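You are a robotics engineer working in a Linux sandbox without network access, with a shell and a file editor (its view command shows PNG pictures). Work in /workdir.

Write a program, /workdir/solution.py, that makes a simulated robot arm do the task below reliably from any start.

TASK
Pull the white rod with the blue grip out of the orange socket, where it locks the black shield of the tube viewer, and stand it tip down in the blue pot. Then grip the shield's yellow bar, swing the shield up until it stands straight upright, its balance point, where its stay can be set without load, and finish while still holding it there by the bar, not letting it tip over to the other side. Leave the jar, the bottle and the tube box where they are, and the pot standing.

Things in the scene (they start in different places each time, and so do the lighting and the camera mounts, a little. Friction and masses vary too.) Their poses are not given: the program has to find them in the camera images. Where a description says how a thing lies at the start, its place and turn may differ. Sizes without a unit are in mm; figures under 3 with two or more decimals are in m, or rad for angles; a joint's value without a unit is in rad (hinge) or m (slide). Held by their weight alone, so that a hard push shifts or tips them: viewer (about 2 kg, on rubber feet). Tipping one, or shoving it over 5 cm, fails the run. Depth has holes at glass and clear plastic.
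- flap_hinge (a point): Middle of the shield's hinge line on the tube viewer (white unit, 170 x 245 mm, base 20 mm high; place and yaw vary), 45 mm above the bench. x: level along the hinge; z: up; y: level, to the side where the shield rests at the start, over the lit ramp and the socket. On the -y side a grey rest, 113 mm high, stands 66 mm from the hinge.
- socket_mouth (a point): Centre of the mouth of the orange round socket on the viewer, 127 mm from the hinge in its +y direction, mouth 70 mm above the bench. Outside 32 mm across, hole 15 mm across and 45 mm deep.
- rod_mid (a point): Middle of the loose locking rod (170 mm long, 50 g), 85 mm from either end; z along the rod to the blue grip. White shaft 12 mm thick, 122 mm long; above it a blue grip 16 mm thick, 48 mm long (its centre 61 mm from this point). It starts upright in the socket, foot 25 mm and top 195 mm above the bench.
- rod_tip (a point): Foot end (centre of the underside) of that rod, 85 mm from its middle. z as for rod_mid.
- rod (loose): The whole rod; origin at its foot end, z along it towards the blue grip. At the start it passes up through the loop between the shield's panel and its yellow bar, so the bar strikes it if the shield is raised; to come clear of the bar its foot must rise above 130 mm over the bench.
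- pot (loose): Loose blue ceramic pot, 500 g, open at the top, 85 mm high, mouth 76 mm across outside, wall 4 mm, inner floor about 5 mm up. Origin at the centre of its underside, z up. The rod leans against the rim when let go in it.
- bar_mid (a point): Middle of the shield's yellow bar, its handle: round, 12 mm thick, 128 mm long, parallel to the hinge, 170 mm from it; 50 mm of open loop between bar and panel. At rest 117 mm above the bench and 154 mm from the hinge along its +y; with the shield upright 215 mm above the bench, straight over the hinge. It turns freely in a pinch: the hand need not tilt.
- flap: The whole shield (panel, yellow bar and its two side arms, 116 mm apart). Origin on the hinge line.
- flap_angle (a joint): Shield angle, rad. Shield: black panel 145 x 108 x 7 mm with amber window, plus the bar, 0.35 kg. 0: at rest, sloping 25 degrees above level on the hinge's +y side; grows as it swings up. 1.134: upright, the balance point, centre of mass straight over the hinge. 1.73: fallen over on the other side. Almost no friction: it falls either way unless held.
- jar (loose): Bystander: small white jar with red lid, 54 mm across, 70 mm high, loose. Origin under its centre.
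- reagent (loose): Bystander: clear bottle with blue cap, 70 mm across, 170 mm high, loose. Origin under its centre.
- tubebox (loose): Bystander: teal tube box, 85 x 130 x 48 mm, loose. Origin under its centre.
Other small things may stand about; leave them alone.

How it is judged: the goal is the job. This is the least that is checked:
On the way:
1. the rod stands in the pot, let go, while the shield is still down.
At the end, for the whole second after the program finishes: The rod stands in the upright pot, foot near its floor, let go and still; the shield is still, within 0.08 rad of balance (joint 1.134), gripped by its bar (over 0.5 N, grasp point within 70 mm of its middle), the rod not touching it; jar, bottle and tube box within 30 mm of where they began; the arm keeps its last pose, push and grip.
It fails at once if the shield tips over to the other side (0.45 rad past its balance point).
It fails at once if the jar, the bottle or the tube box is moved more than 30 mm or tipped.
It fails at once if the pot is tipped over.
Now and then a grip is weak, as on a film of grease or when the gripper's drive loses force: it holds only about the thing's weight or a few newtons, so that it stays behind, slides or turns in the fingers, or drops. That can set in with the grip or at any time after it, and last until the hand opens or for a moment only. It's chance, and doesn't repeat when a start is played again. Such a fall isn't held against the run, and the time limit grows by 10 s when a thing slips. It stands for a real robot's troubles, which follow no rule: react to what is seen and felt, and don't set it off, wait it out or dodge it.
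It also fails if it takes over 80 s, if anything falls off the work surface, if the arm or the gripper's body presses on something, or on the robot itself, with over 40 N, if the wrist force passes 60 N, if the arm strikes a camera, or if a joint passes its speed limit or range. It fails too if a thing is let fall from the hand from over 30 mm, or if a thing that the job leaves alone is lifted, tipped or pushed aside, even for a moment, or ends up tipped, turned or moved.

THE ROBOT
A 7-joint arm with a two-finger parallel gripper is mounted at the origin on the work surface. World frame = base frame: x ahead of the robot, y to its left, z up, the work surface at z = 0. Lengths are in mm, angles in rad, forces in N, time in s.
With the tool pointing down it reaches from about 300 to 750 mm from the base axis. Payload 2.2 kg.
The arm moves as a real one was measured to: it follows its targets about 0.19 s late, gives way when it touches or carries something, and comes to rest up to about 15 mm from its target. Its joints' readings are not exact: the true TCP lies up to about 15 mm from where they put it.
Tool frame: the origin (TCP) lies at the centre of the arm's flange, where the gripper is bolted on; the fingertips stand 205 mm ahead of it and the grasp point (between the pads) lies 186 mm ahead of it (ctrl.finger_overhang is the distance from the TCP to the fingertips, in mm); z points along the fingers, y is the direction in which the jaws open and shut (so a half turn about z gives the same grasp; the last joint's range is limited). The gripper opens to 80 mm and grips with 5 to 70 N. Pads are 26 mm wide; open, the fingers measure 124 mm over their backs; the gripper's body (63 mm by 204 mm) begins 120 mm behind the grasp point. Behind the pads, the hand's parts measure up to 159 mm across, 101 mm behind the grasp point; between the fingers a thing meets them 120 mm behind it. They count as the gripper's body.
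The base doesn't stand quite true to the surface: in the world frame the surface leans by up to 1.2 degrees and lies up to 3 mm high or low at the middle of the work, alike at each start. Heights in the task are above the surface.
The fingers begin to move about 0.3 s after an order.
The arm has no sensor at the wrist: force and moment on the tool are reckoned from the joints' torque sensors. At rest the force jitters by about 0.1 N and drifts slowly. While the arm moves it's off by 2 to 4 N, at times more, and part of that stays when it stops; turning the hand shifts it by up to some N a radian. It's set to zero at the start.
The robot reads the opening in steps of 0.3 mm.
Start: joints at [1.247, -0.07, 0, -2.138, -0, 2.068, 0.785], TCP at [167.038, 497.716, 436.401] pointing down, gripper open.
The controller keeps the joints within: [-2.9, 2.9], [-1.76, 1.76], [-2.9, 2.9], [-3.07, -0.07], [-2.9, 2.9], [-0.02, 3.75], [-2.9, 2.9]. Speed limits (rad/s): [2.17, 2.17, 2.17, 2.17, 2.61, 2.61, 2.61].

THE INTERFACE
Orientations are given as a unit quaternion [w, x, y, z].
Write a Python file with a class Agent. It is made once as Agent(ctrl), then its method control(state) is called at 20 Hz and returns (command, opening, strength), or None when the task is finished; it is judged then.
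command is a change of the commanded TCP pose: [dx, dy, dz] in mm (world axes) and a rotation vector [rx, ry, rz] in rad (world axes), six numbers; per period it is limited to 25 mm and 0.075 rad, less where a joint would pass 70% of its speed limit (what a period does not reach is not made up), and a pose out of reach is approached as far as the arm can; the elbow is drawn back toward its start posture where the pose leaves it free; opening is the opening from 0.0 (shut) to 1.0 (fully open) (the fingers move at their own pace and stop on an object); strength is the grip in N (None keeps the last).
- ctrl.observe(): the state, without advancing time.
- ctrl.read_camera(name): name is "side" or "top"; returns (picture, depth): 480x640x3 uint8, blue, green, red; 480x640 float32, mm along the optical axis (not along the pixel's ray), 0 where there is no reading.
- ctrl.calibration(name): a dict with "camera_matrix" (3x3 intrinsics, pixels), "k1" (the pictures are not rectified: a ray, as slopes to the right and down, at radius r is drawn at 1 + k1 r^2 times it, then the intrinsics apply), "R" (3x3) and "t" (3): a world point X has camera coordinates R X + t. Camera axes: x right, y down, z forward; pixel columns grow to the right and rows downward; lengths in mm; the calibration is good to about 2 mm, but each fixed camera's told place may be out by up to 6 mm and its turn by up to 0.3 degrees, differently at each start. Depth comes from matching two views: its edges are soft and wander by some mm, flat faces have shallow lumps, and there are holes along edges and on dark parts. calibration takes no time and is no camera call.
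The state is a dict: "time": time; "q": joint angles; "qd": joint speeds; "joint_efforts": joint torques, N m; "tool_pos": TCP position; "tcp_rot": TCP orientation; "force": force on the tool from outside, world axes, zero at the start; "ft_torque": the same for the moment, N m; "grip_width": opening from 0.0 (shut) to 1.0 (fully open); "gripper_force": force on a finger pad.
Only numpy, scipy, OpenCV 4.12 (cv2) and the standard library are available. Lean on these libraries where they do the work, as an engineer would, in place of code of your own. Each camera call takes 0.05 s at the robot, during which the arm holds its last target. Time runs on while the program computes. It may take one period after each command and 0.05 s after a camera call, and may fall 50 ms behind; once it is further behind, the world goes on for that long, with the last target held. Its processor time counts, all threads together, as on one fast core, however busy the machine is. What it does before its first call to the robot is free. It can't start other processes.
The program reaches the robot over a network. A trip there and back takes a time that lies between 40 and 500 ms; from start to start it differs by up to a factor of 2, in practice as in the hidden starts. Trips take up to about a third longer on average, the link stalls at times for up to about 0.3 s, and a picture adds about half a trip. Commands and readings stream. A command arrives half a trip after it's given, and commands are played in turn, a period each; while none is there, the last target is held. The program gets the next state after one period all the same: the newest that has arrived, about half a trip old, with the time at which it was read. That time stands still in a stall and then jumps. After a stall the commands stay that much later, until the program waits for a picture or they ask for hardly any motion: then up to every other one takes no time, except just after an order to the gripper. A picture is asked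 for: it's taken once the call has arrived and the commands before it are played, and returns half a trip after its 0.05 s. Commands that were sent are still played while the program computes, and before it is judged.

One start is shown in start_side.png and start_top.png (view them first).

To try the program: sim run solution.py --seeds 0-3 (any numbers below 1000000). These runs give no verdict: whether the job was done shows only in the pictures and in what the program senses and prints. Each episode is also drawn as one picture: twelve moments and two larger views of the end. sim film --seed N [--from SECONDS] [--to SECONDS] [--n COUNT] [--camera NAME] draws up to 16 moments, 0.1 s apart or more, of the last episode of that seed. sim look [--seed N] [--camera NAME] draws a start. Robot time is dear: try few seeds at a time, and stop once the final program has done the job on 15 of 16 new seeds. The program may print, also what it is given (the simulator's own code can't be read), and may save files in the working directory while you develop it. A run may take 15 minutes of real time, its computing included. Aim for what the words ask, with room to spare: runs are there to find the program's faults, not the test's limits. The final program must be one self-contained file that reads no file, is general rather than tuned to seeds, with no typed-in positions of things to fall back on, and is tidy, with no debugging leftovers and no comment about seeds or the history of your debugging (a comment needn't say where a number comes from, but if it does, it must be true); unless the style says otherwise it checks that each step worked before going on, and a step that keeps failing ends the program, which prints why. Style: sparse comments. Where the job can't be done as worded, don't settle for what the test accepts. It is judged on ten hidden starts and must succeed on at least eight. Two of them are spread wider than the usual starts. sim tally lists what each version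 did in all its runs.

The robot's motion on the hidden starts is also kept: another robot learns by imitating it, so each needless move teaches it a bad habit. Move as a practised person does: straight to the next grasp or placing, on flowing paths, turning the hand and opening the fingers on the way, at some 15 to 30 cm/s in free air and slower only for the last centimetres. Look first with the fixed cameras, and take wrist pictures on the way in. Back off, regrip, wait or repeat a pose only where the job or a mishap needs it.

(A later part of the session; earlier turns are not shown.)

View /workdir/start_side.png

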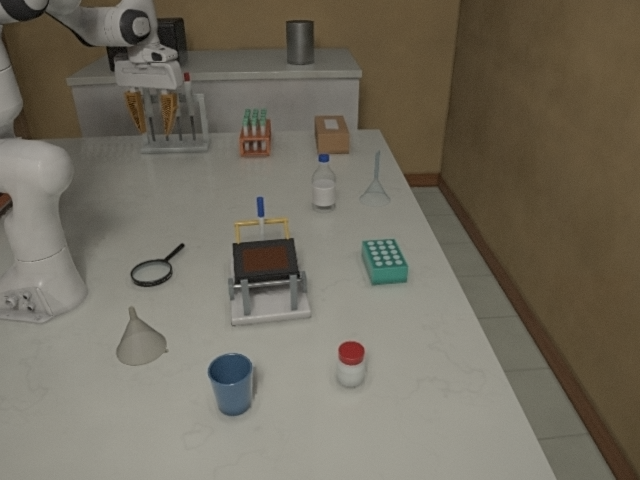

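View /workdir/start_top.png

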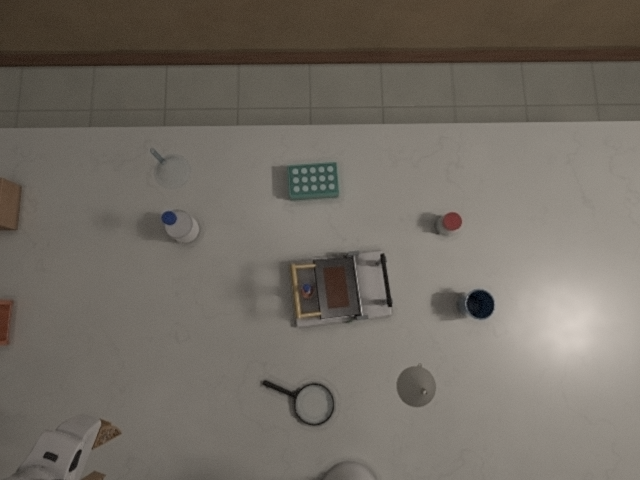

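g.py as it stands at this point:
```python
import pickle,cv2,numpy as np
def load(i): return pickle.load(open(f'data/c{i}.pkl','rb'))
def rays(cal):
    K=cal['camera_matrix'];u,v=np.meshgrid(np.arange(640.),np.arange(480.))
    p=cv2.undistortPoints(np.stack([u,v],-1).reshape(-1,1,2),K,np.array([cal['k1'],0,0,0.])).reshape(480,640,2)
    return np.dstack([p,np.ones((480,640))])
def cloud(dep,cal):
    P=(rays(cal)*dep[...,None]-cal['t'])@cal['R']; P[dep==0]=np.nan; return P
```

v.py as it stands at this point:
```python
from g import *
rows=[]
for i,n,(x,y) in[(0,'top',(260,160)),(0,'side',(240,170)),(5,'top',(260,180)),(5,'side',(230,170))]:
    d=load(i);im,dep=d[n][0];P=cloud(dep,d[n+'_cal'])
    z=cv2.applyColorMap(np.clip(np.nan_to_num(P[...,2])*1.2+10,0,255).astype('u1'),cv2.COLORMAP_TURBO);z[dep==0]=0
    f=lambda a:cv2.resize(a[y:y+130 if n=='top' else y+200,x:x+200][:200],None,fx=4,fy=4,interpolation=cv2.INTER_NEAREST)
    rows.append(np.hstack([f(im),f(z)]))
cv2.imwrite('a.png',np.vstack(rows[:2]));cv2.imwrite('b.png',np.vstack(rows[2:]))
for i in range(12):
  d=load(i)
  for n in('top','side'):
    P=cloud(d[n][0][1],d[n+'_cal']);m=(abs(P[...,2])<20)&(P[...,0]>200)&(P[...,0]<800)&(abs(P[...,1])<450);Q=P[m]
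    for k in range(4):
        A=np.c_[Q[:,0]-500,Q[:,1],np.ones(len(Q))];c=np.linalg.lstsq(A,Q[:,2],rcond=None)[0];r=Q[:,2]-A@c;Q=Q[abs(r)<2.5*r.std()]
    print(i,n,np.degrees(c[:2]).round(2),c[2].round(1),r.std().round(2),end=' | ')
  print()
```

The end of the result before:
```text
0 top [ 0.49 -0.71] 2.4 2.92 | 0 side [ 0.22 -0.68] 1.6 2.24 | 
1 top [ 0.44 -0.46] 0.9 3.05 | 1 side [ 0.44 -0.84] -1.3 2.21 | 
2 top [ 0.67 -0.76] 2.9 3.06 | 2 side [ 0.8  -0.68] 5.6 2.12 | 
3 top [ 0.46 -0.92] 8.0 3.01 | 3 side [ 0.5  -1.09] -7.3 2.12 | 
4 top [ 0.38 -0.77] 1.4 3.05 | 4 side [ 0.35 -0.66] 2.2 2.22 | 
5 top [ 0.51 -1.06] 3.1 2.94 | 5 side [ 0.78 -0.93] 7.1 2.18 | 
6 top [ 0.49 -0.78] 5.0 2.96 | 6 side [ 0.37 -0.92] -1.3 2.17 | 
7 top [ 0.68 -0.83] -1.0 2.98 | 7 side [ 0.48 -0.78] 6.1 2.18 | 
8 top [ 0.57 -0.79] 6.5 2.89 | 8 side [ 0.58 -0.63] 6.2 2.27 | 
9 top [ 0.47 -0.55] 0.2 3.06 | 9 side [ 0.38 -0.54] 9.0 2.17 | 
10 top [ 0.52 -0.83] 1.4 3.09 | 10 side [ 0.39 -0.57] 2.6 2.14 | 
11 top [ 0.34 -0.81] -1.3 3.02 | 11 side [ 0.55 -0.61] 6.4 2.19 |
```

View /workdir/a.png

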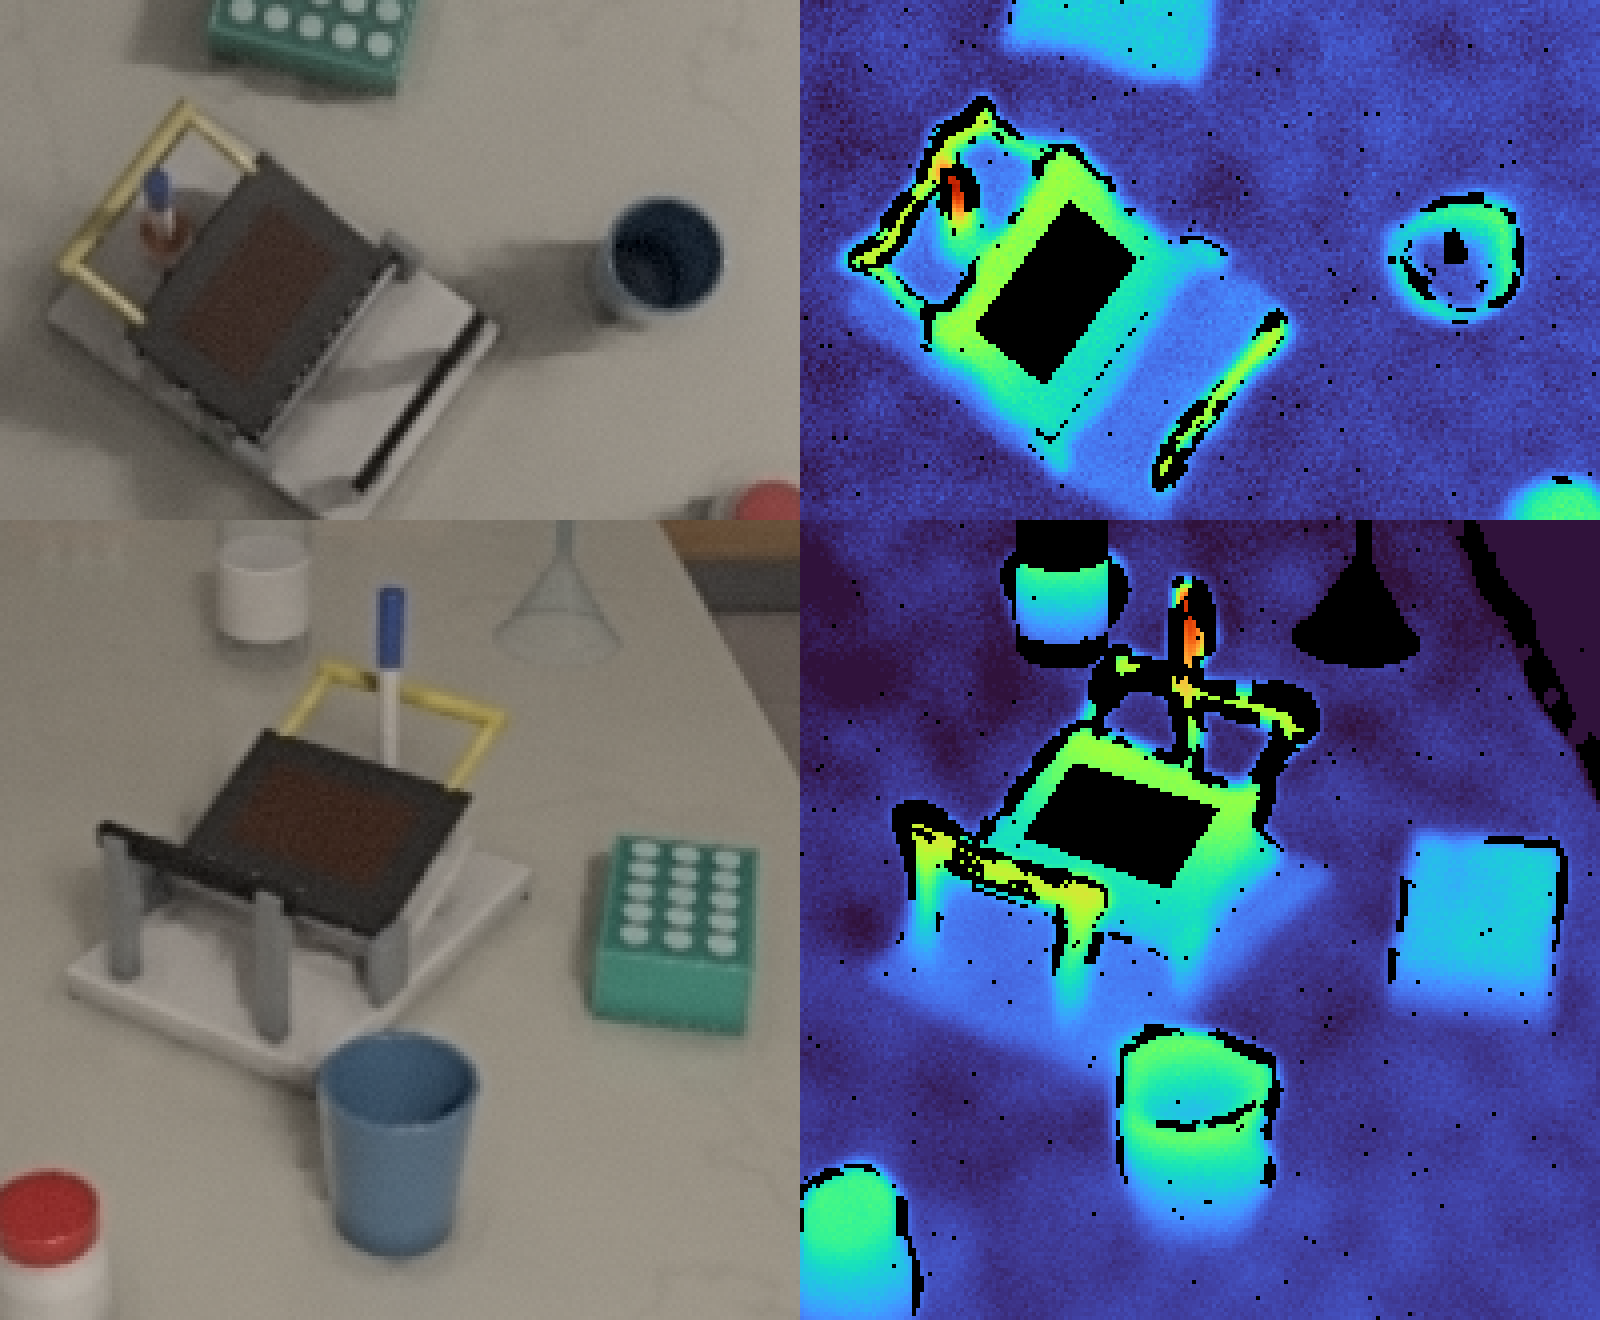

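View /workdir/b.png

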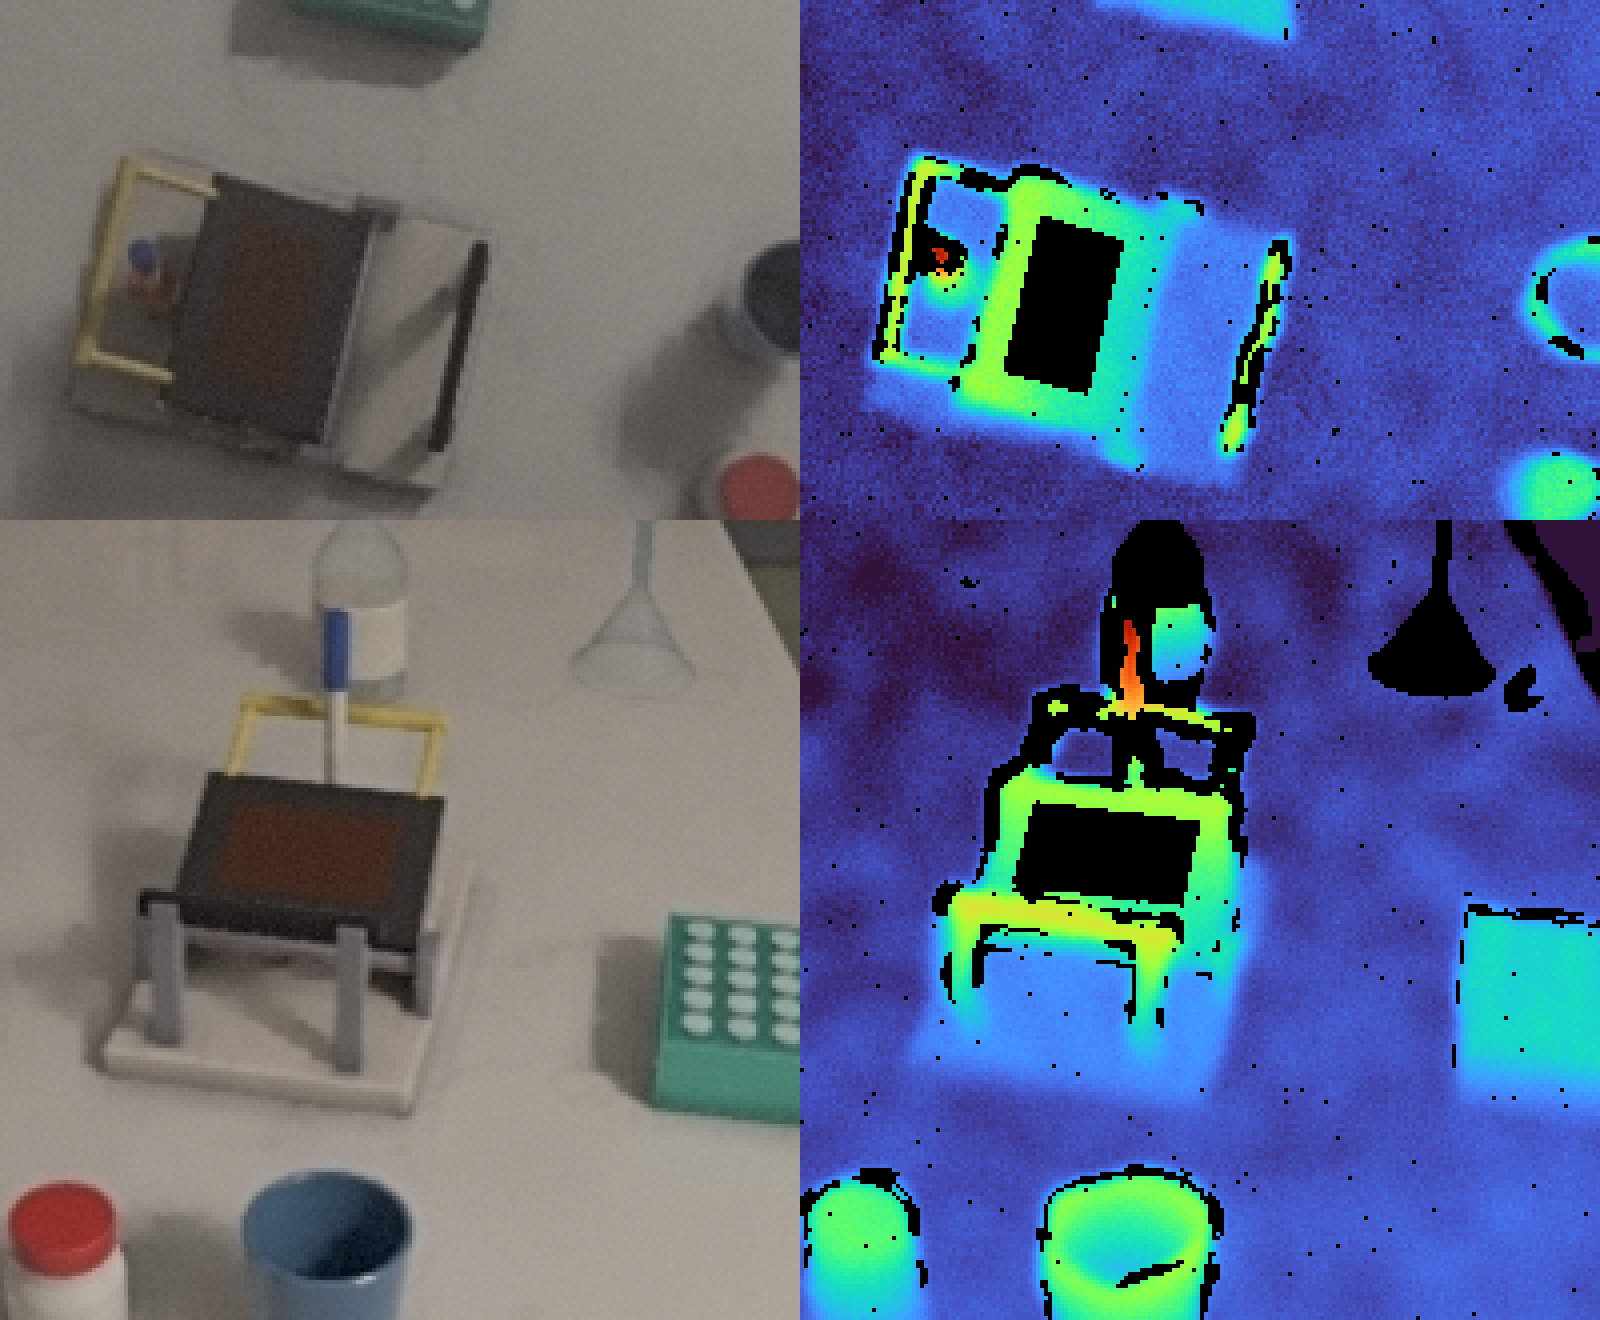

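```bash
cd /workdir; cat > v.py <<'E'
from g import *
for n,(x,y,w,h) in (('top',(130,140,360,200)),('side',(190,140,240,290))):
  T=[]
  for i in range(12):
    d=load(i);im=cv2.GaussianBlur(d[n][0][0].astype('f4'),(0,0),.7)
    P=cloud(d[n][0][1],d[n+'_cal']);m=(abs(P[...,2])<15)&(P[...,0]>200)&(P[...,0]<800)&(abs(P[...,1])<450)
    w_=np.median(im[m],0); im=im/w_; b,g,r=im.transpose(2,0,1); s=im.sum(2)/3+.1
    ye=(np.minimum(r,g)-b)/s; bl=(b-r)/s; o=(r-g)/s
    v=np.clip(np.dstack([bl,ye,o])*400,0,255).astype('u1')[y:y+h,x:x+w]
    T.append(cv2.resize(v,None,fx=1.7,fy=1.7)); print(w_)
  k=3 if n=='top' else 4
  cv2.imwrite(f'm_{n}.png',np.vstack([np.hstack(T[r:r+k]) for r in range(0,12,k)]))
E
python3 v.py
```

View /workdir/m_top.png

View /workdir/m_side.png

```text
[122.7789  132.72343 138.51071]
[125.24745 131.75882 136.99289]
[115.033905 120.37524  129.9949  ]
[127.15975 132.68631 137.47488]
[122.407906 132.41437  137.86597 ]
[114.4263  120.06264 125.15701]
[114.81131 121.85301 129.1359 ]
[128.81828 133.81223 140.35776]
[121.2981  127.37185 131.92131]
[114.4044  120.52434 123.8756 ]
[127.264694 136.64337  144.43898 ]
[131.8789 139.993  148.3483]
[130.276  142.7545 149.8414]
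[137.16467 143.07211 148.38138]
[140.56775 150.55597 165.49197]
[147.03197 152.67621 156.17982]
[133.82922 146.21721 152.21953]
[138.08435 146.28781 153.44159]
[138.90904 147.74268 158.60583]
[139.92113 147.19647 151.10968]
[149.46577 157.37639 163.85173]
[134.25006 142.80884 144.36253]
[145.0877  156.99986 165.84169]
[148.15953 156.90208 167.57275]
```

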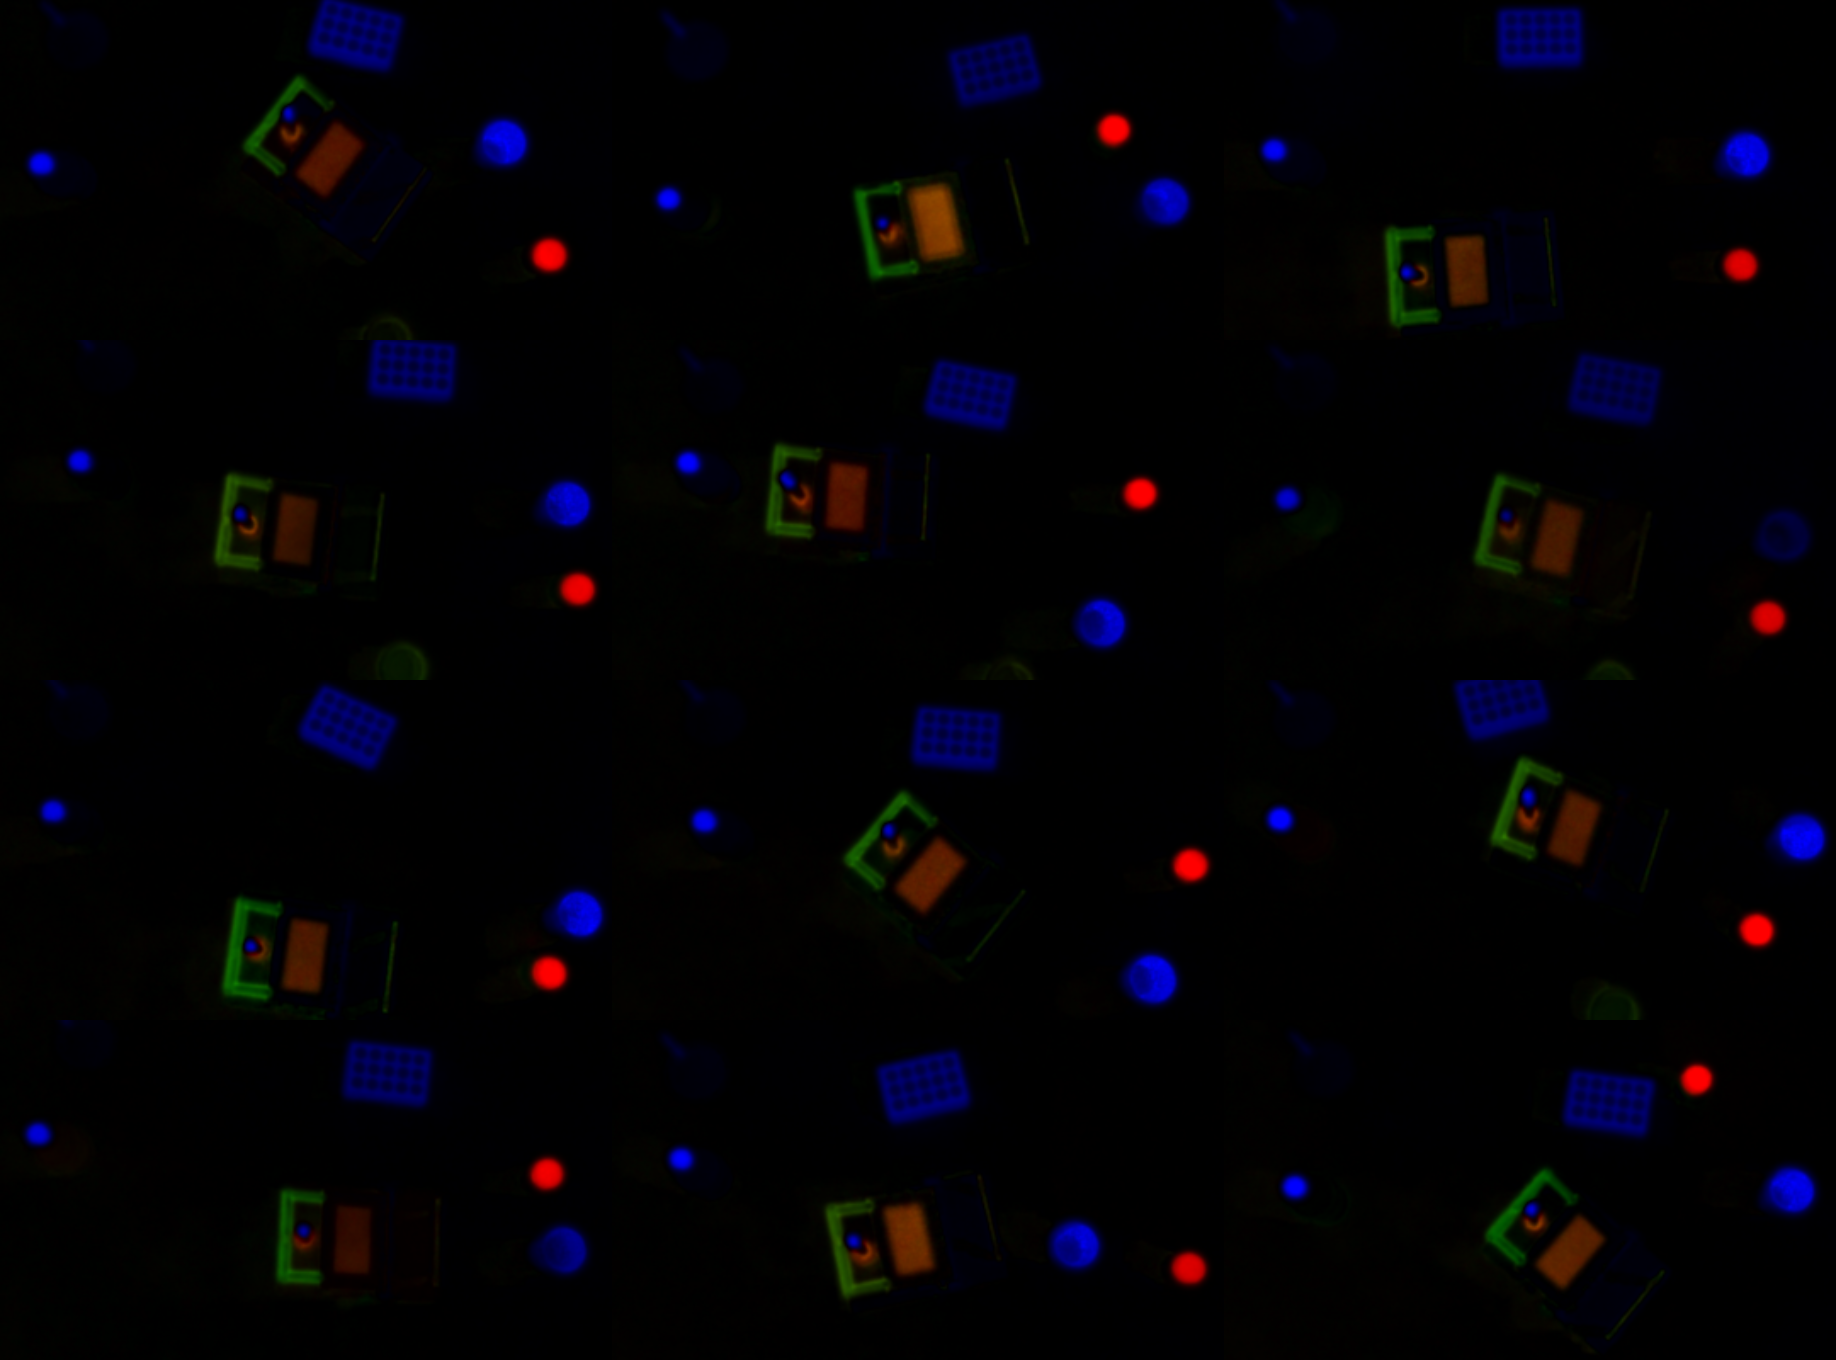

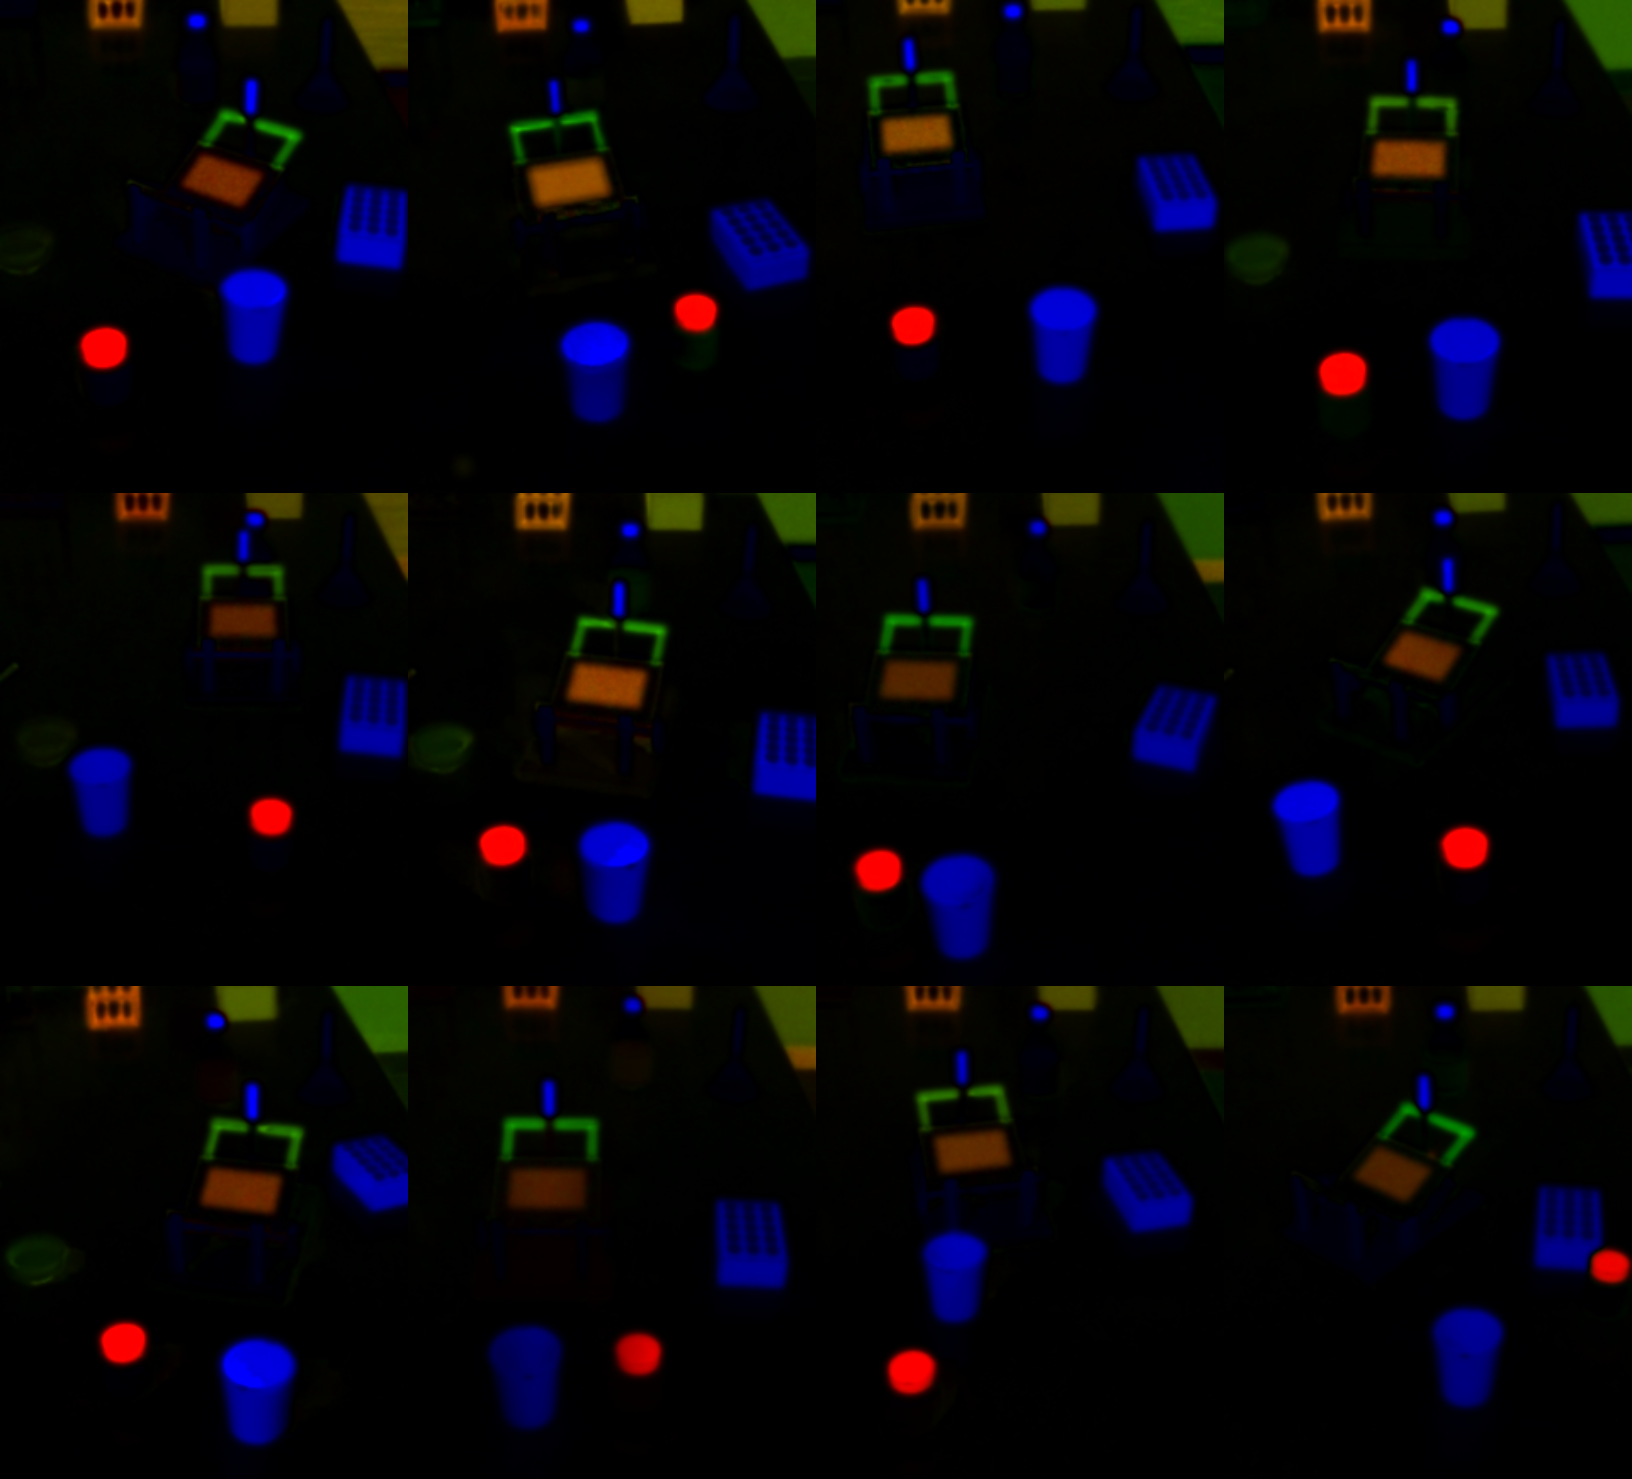

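```bash
cd /workdir; cat > p_vis.py <<'E'
import cv2
import numpy as np
from scipy.ndimage import map_coordinates
from scipy.optimize import least_squares, minimize
from scipy.spatial.transform import Rotation as Rot

cv2.setNumThreads(1)

UP = np.array([0.0, 0.0, 1.0])
HINGE_Z, BAR_RADIUS, BALANCE = 45.0, 170.0, 1.134
SOCKET_Y, ROD_LENGTH, GRIP_MID, SOCKET_FLOOR = 127.0, 170.0, 146.0, 25.0
POT_HEIGHT, POT_MOUTH, POT_BASE, POT_FLOOR = 85.0, 38.0, 28.0, 5.0


class Failure(Exception):
    pass


def unit(v):
    return v / np.linalg.norm(v)


def line(a, b, n):
    return np.linspace(np.asarray(a, float), np.asarray(b, float), n)


def sample(image, pixels):
    return map_coordinates(image, [pixels[..., 1], pixels[..., 0]], order=1)


def climb(score, start, steps):
    """Local maximum of score near start."""
    simplex = np.vstack([np.zeros(len(steps)), np.eye(len(steps))])
    fit = minimize(lambda u: -score(start + u * steps), simplex[0], method="Nelder-Mead",
                   options=dict(initial_simplex=simplex, xatol=0.03, fatol=1.0))
    return start + fit.x * steps, -fit.fun


def blobs(mask, least, most):
    """Pixel lists (column, row) of the mask's regions within an area range."""
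    count, labels, stats, _ = cv2.connectedComponentsWithStats(mask.astype(np.uint8))
    for i in range(1, count):
        x, y, w, h, area = stats[i]
        if least <= area <= most:
            yield np.argwhere(labels[y:y + h, x:x + w] == i)[:, ::-1] + (x, y)


class Camera:
    """A fixed camera. After level() its frame has the bench at z = 0."""

    def __init__(self, calibration):
        self.K, self.k1 = np.array(calibration["camera_matrix"]), calibration["k1"]
        self.R = np.array(calibration["R"])
        self.centre = -self.R.T @ calibration["t"]
        grid = np.dstack(np.meshgrid(np.arange(640.0), np.arange(480.0)))
        slopes = cv2.undistortPoints(grid.reshape(-1, 1, 2), self.K, np.array([self.k1, 0, 0, 0]))
        self.rays = np.dstack([slopes.reshape(480, 640, 2), np.ones((480, 640))])
        self.white = np.ones(3, np.float32)

    def project(self, points):
        c = (points - self.centre) @ self.R.T
        s = c[..., :2] / c[..., 2:]
        s = s * (1 + self.k1 * (s * s).sum(-1, keepdims=True))
        return s * self.K.diagonal()[:2] + self.K[:2, 2]

    def directions(self, pixels):
        return self.rays[pixels[..., 1], pixels[..., 0]] @ self.R

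    def at_height(self, pixels, z):
        d = self.directions(pixels)
        return self.centre + d * (z - self.centre[2]) / d[..., 2:]

    def cloud(self, depth, pixels):
        d = depth[pixels[..., 1], pixels[..., 0]]
        return (self.centre + self.directions(pixels) * d[..., None])[d > 0]

    def level(self, picture, depth):
        """Fits the bench plane and takes the white point from it; returns the plane."""
        pixels = np.argwhere(depth[::5, ::5] > 0)[:, ::-1] * 5
        p = self.cloud(depth, pixels)
        near = (abs(p[:, 2]) < 30) & (p[:, 0] > 150) & (np.hypot(p[:, 0], p[:, 1]) < 850)
        p, pixels = p[near], pixels[near]
        for _ in range(5):
            a = np.c_[p[:, :2], np.ones(len(p))]
            plane = np.linalg.lstsq(a, p[:, 2], rcond=None)[0]
            off = p[:, 2] - a @ plane
            keep = abs(off) < 2.5 * off.std()
            p, pixels = p[keep], pixels[keep]
        self.white = np.median(picture[pixels[:, 1], pixels[:, 0]], axis=0).astype(np.float32)
        turn, origin = bench_frame(plane)
        self.R, self.centre = self.R @ turn.T, turn @ (self.centre - origin)
        return plane


def bench_frame(plane):
    """Rotation and origin that take base coordinates to those of the plane z = ax + by + c."""
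    normal = unit(np.array([-plane[0], -plane[1], 1.0]))
    return Rot.from_rotvec(np.cross(normal, UP)).as_matrix(), plane[2] * UP


class View:
    """One picture, split into maps of how yellow, blue and orange each pixel is."""

    def __init__(self, camera, picture, depth):
        self.camera, self.depth = camera, depth
        b, g, r = cv2.split(cv2.GaussianBlur(picture, (0, 0), 0.7).astype(np.float32) / camera.white)
        self.light = (b + g + r) / 3
        scale = 1 / (self.light + 0.1)
        self.yellow = np.maximum(g - b - 1.5 * abs(r - g), 0) * scale
        self.blue = np.maximum(np.minimum(b - r, 3 * (b - g)), 0) * scale
        self.orange = np.maximum(np.minimum(r - b, 4 * (r - g)), 0) * scale

    def along(self, image, points):
        return sample(image, self.camera.project(points))


class Viewer:
    """Pose of the tube viewer: the spot under the hinge's middle, and its yaw."""

    def __init__(self, pose):
        self.pose = np.array(pose, float)
        c, s = np.cos(pose[2]), np.sin(pose[2])
        self.x, self.y = np.array([c, s, 0]), np.array([-s, c, 0])
        self.foot = np.array([pose[0], pose[1], 0.0])
        self.hinge = self.foot + HINGE_Z * UP

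    def radial(self, angle):
        return np.sin(BALANCE - angle) * self.y + np.cos(BALANCE - angle) * UP

    def bar(self, angle):
        return self.hinge + BAR_RADIUS * self.radial(angle)

    def handle(self, angle):
        """Points along the yellow bar and its two arms."""
        mid, arm = self.bar(angle), -self.radial(angle)
        across = np.r_[np.linspace(-58, -18, 14), np.linspace(18, 58, 14), [58] * 8, [-58] * 8]
        down = np.r_[np.zeros(28), np.tile(np.linspace(10, 45, 8), 2)]
        return mid + np.outer(across, self.x) + np.outer(down, arm)

    def rod_grip(self):
        return self.foot + SOCKET_Y * self.y + (SOCKET_FLOOR + GRIP_MID) * UP


def smooth(image, sigma):
    return cv2.GaussianBlur(image, (0, 0), sigma)


def find_viewer(view):
    yellow = smooth(view.yellow, 1.2)
    score = lambda pose: view.along(yellow, Viewer(pose).handle(0)).mean()
    guesses = []
    for pixels in blobs(yellow > 0.1, 80, 2500):
        mid = view.camera.at_height(pixels, Viewer((0, 0, 0)).bar(0)[2]).mean(0)
        for yaw in np.arange(-np.pi, np.pi, 0.15):
            offset = Viewer((0, 0, yaw)).handle(0).mean(0)
            guesses.append(np.r_[(mid - offset)[:2], yaw])
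    for guess in sorted(guesses, key=score, reverse=True)[:6]:
        viewer = fit_viewer(view, Viewer(guess))
        if viewer and view.along(view.blue, viewer.rod_grip() + line(-20 * UP, 20 * UP, 5)).max() > 0.08:
            return viewer
    return None


def fit_viewer(view, viewer):
    """Refines the pose of a viewer whose shield is down; None if its handle isn't there."""
    yellow = smooth(view.yellow, 1.2)
    mid = viewer.bar(0)

    def pose(p):
        return np.r_[p[:2] - Viewer((0, 0, p[2])).bar(0)[:2], p[2]]

    best, _ = climb(lambda p: view.along(yellow, Viewer(pose(p)).handle(0)).mean(),
                    np.r_[mid[:2], viewer.pose[2]], np.array([4, 4, 0.05]))
    viewer = Viewer(pose(best))
    return viewer if np.mean(view.along(yellow, viewer.handle(0)) > 0.06) > 0.7 else None


def pot_outline(camera, spot):
    a = np.linspace(0, 2 * np.pi, 24, endpoint=False)
    ring = np.c_[np.cos(a), np.sin(a), 0 * a]
    points = np.r_[spot, 0] + np.vstack([POT_BASE * ring, POT_MOUTH * ring + POT_HEIGHT * UP])
    return cv2.convexHull(camera.project(points).astype(np.float32))


def find_pot(view):
    """Spot of the blue region whose outline best matches the pot's; None if none does."""
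    best, least = None, 1.5
    for pixels in blobs(view.blue > 0.1, 400, 8000):
        level = np.percentile(view.blue[pixels[:, 1], pixels[:, 0]], 40)
        mask = np.zeros(view.blue.shape, np.uint8)
        mask[pixels[:, 1], pixels[:, 0]] = view.blue[pixels[:, 1], pixels[:, 0]] > level / 2
        contour = max(cv2.findContours(mask, cv2.RETR_EXTERNAL, cv2.CHAIN_APPROX_NONE)[0], key=len)
        edge = contour[::3, 0].astype(float).tolist()

        def gaps(spot):
            hull = pot_outline(view.camera, spot)
            return np.array([cv2.pointPolygonTest(hull, p, True) for p in edge])

        start = view.camera.at_height(pixels, POT_HEIGHT / 2).mean(0)[:2]
        fit = least_squares(lambda d: gaps(start + d - 100), [100, 100], loss="cauchy", diff_step=0.005, max_nfev=12)
        misfit = np.median(abs(fit.fun))
        if misfit < least:
            best, least = np.r_[start + fit.x - 100, 0], misfit
    return best
E
cat > v.py <<'E'
from g import load
from p_vis import *
import time
T=[]
for i in range(12):
    d=load(i);V={};cams={n:Camera(d[n+'_cal']) for n in('top','side')};t=time.process_time()
    for n,c in cams.items():
        c.level(*d[n][0]);V[n]=View(c,*d[n][0])
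    v=find_viewer(V['top']);v2=fit_viewer(V['side'],v);p=find_pot(V['side']);p2=find_pot(V['top'])
    t=time.process_time()-t
    v3=fit_viewer(View(cams['side'],*d['side'][1]),v)
    np.set_printoptions(precision=1,suppress=True)
    print(i,v.bar(0)[:2],np.degrees([v.pose[2],v2.pose[2]-v.pose[2],v3.pose[2]-v2.pose[2]]),(v2.bar(0)-v.bar(0))[:2],(v3.bar(0)-v2.bar(0))[:2],p,None if p2 is None else p-p2,round(t,2))
    if i in(0,4,5):
      R=[]
      for n,vv in(('top',v),('side',v2)):
        im=cv2.resize(d[n][0][0],None,fx=4,fy=4,interpolation=cv2.INTER_CUBIC);c=cams[n]
        for q in np.vstack([c.project(np.vstack([vv.handle(0),vv.rod_grip()+line(-24*UP,24*UP,3),vv.hinge+line(-70*vv.x,70*vv.x,5)])),pot_outline(c,p[:2])[:,0]]): cv2.circle(im,tuple((q*4+1.5).round().astype(int)),2,(0,0,255),-1)
        R.append(im[640:1400,800:1900] if n=='top' else im[680:1440,1000:1700])
      T.append(np.hstack(R))
cv2.imwrite('a.png',np.vstack(T))
E
python3 v.py
```

View /workdir/a.png

```text
0 [672.7 137.3] [-36.7   2.2  -0.1] [-8.8  0.5] [-0.1 -0.1] [ 628.6 -194.8    0. ] None 0.05
1 [497.5 181.5] [11.2  1.3  0. ] [ 6.3 -9.8] [-0.  0.] [ 544.6 -263.2    0. ] None 0.05
2 [439.2 281.3] [ 6.5  0.7 -0.9] [-2.7 -5.5] [ 0.6 -0.4] [ 623.7 -228.2    0. ] [-11.7   8.5   0. ] 0.05
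Traceback (most recent call last):
  File "/workdir/v.py", line 9, in <module>
    v=find_viewer(V['top']);v2=fit_viewer(V['side'],v);p=find_pot(V['side']);p2=find_pot(V['top'])
                               ~~~~~~~~~~^^^^^^^^^^^^^
  File "/workdir/p_vis.py", line 167, in fit_viewer
    mid = viewer.bar(0)
          ^^^^^^^^^^
AttributeError: 'NoneType' object has no attribute 'bar'
```

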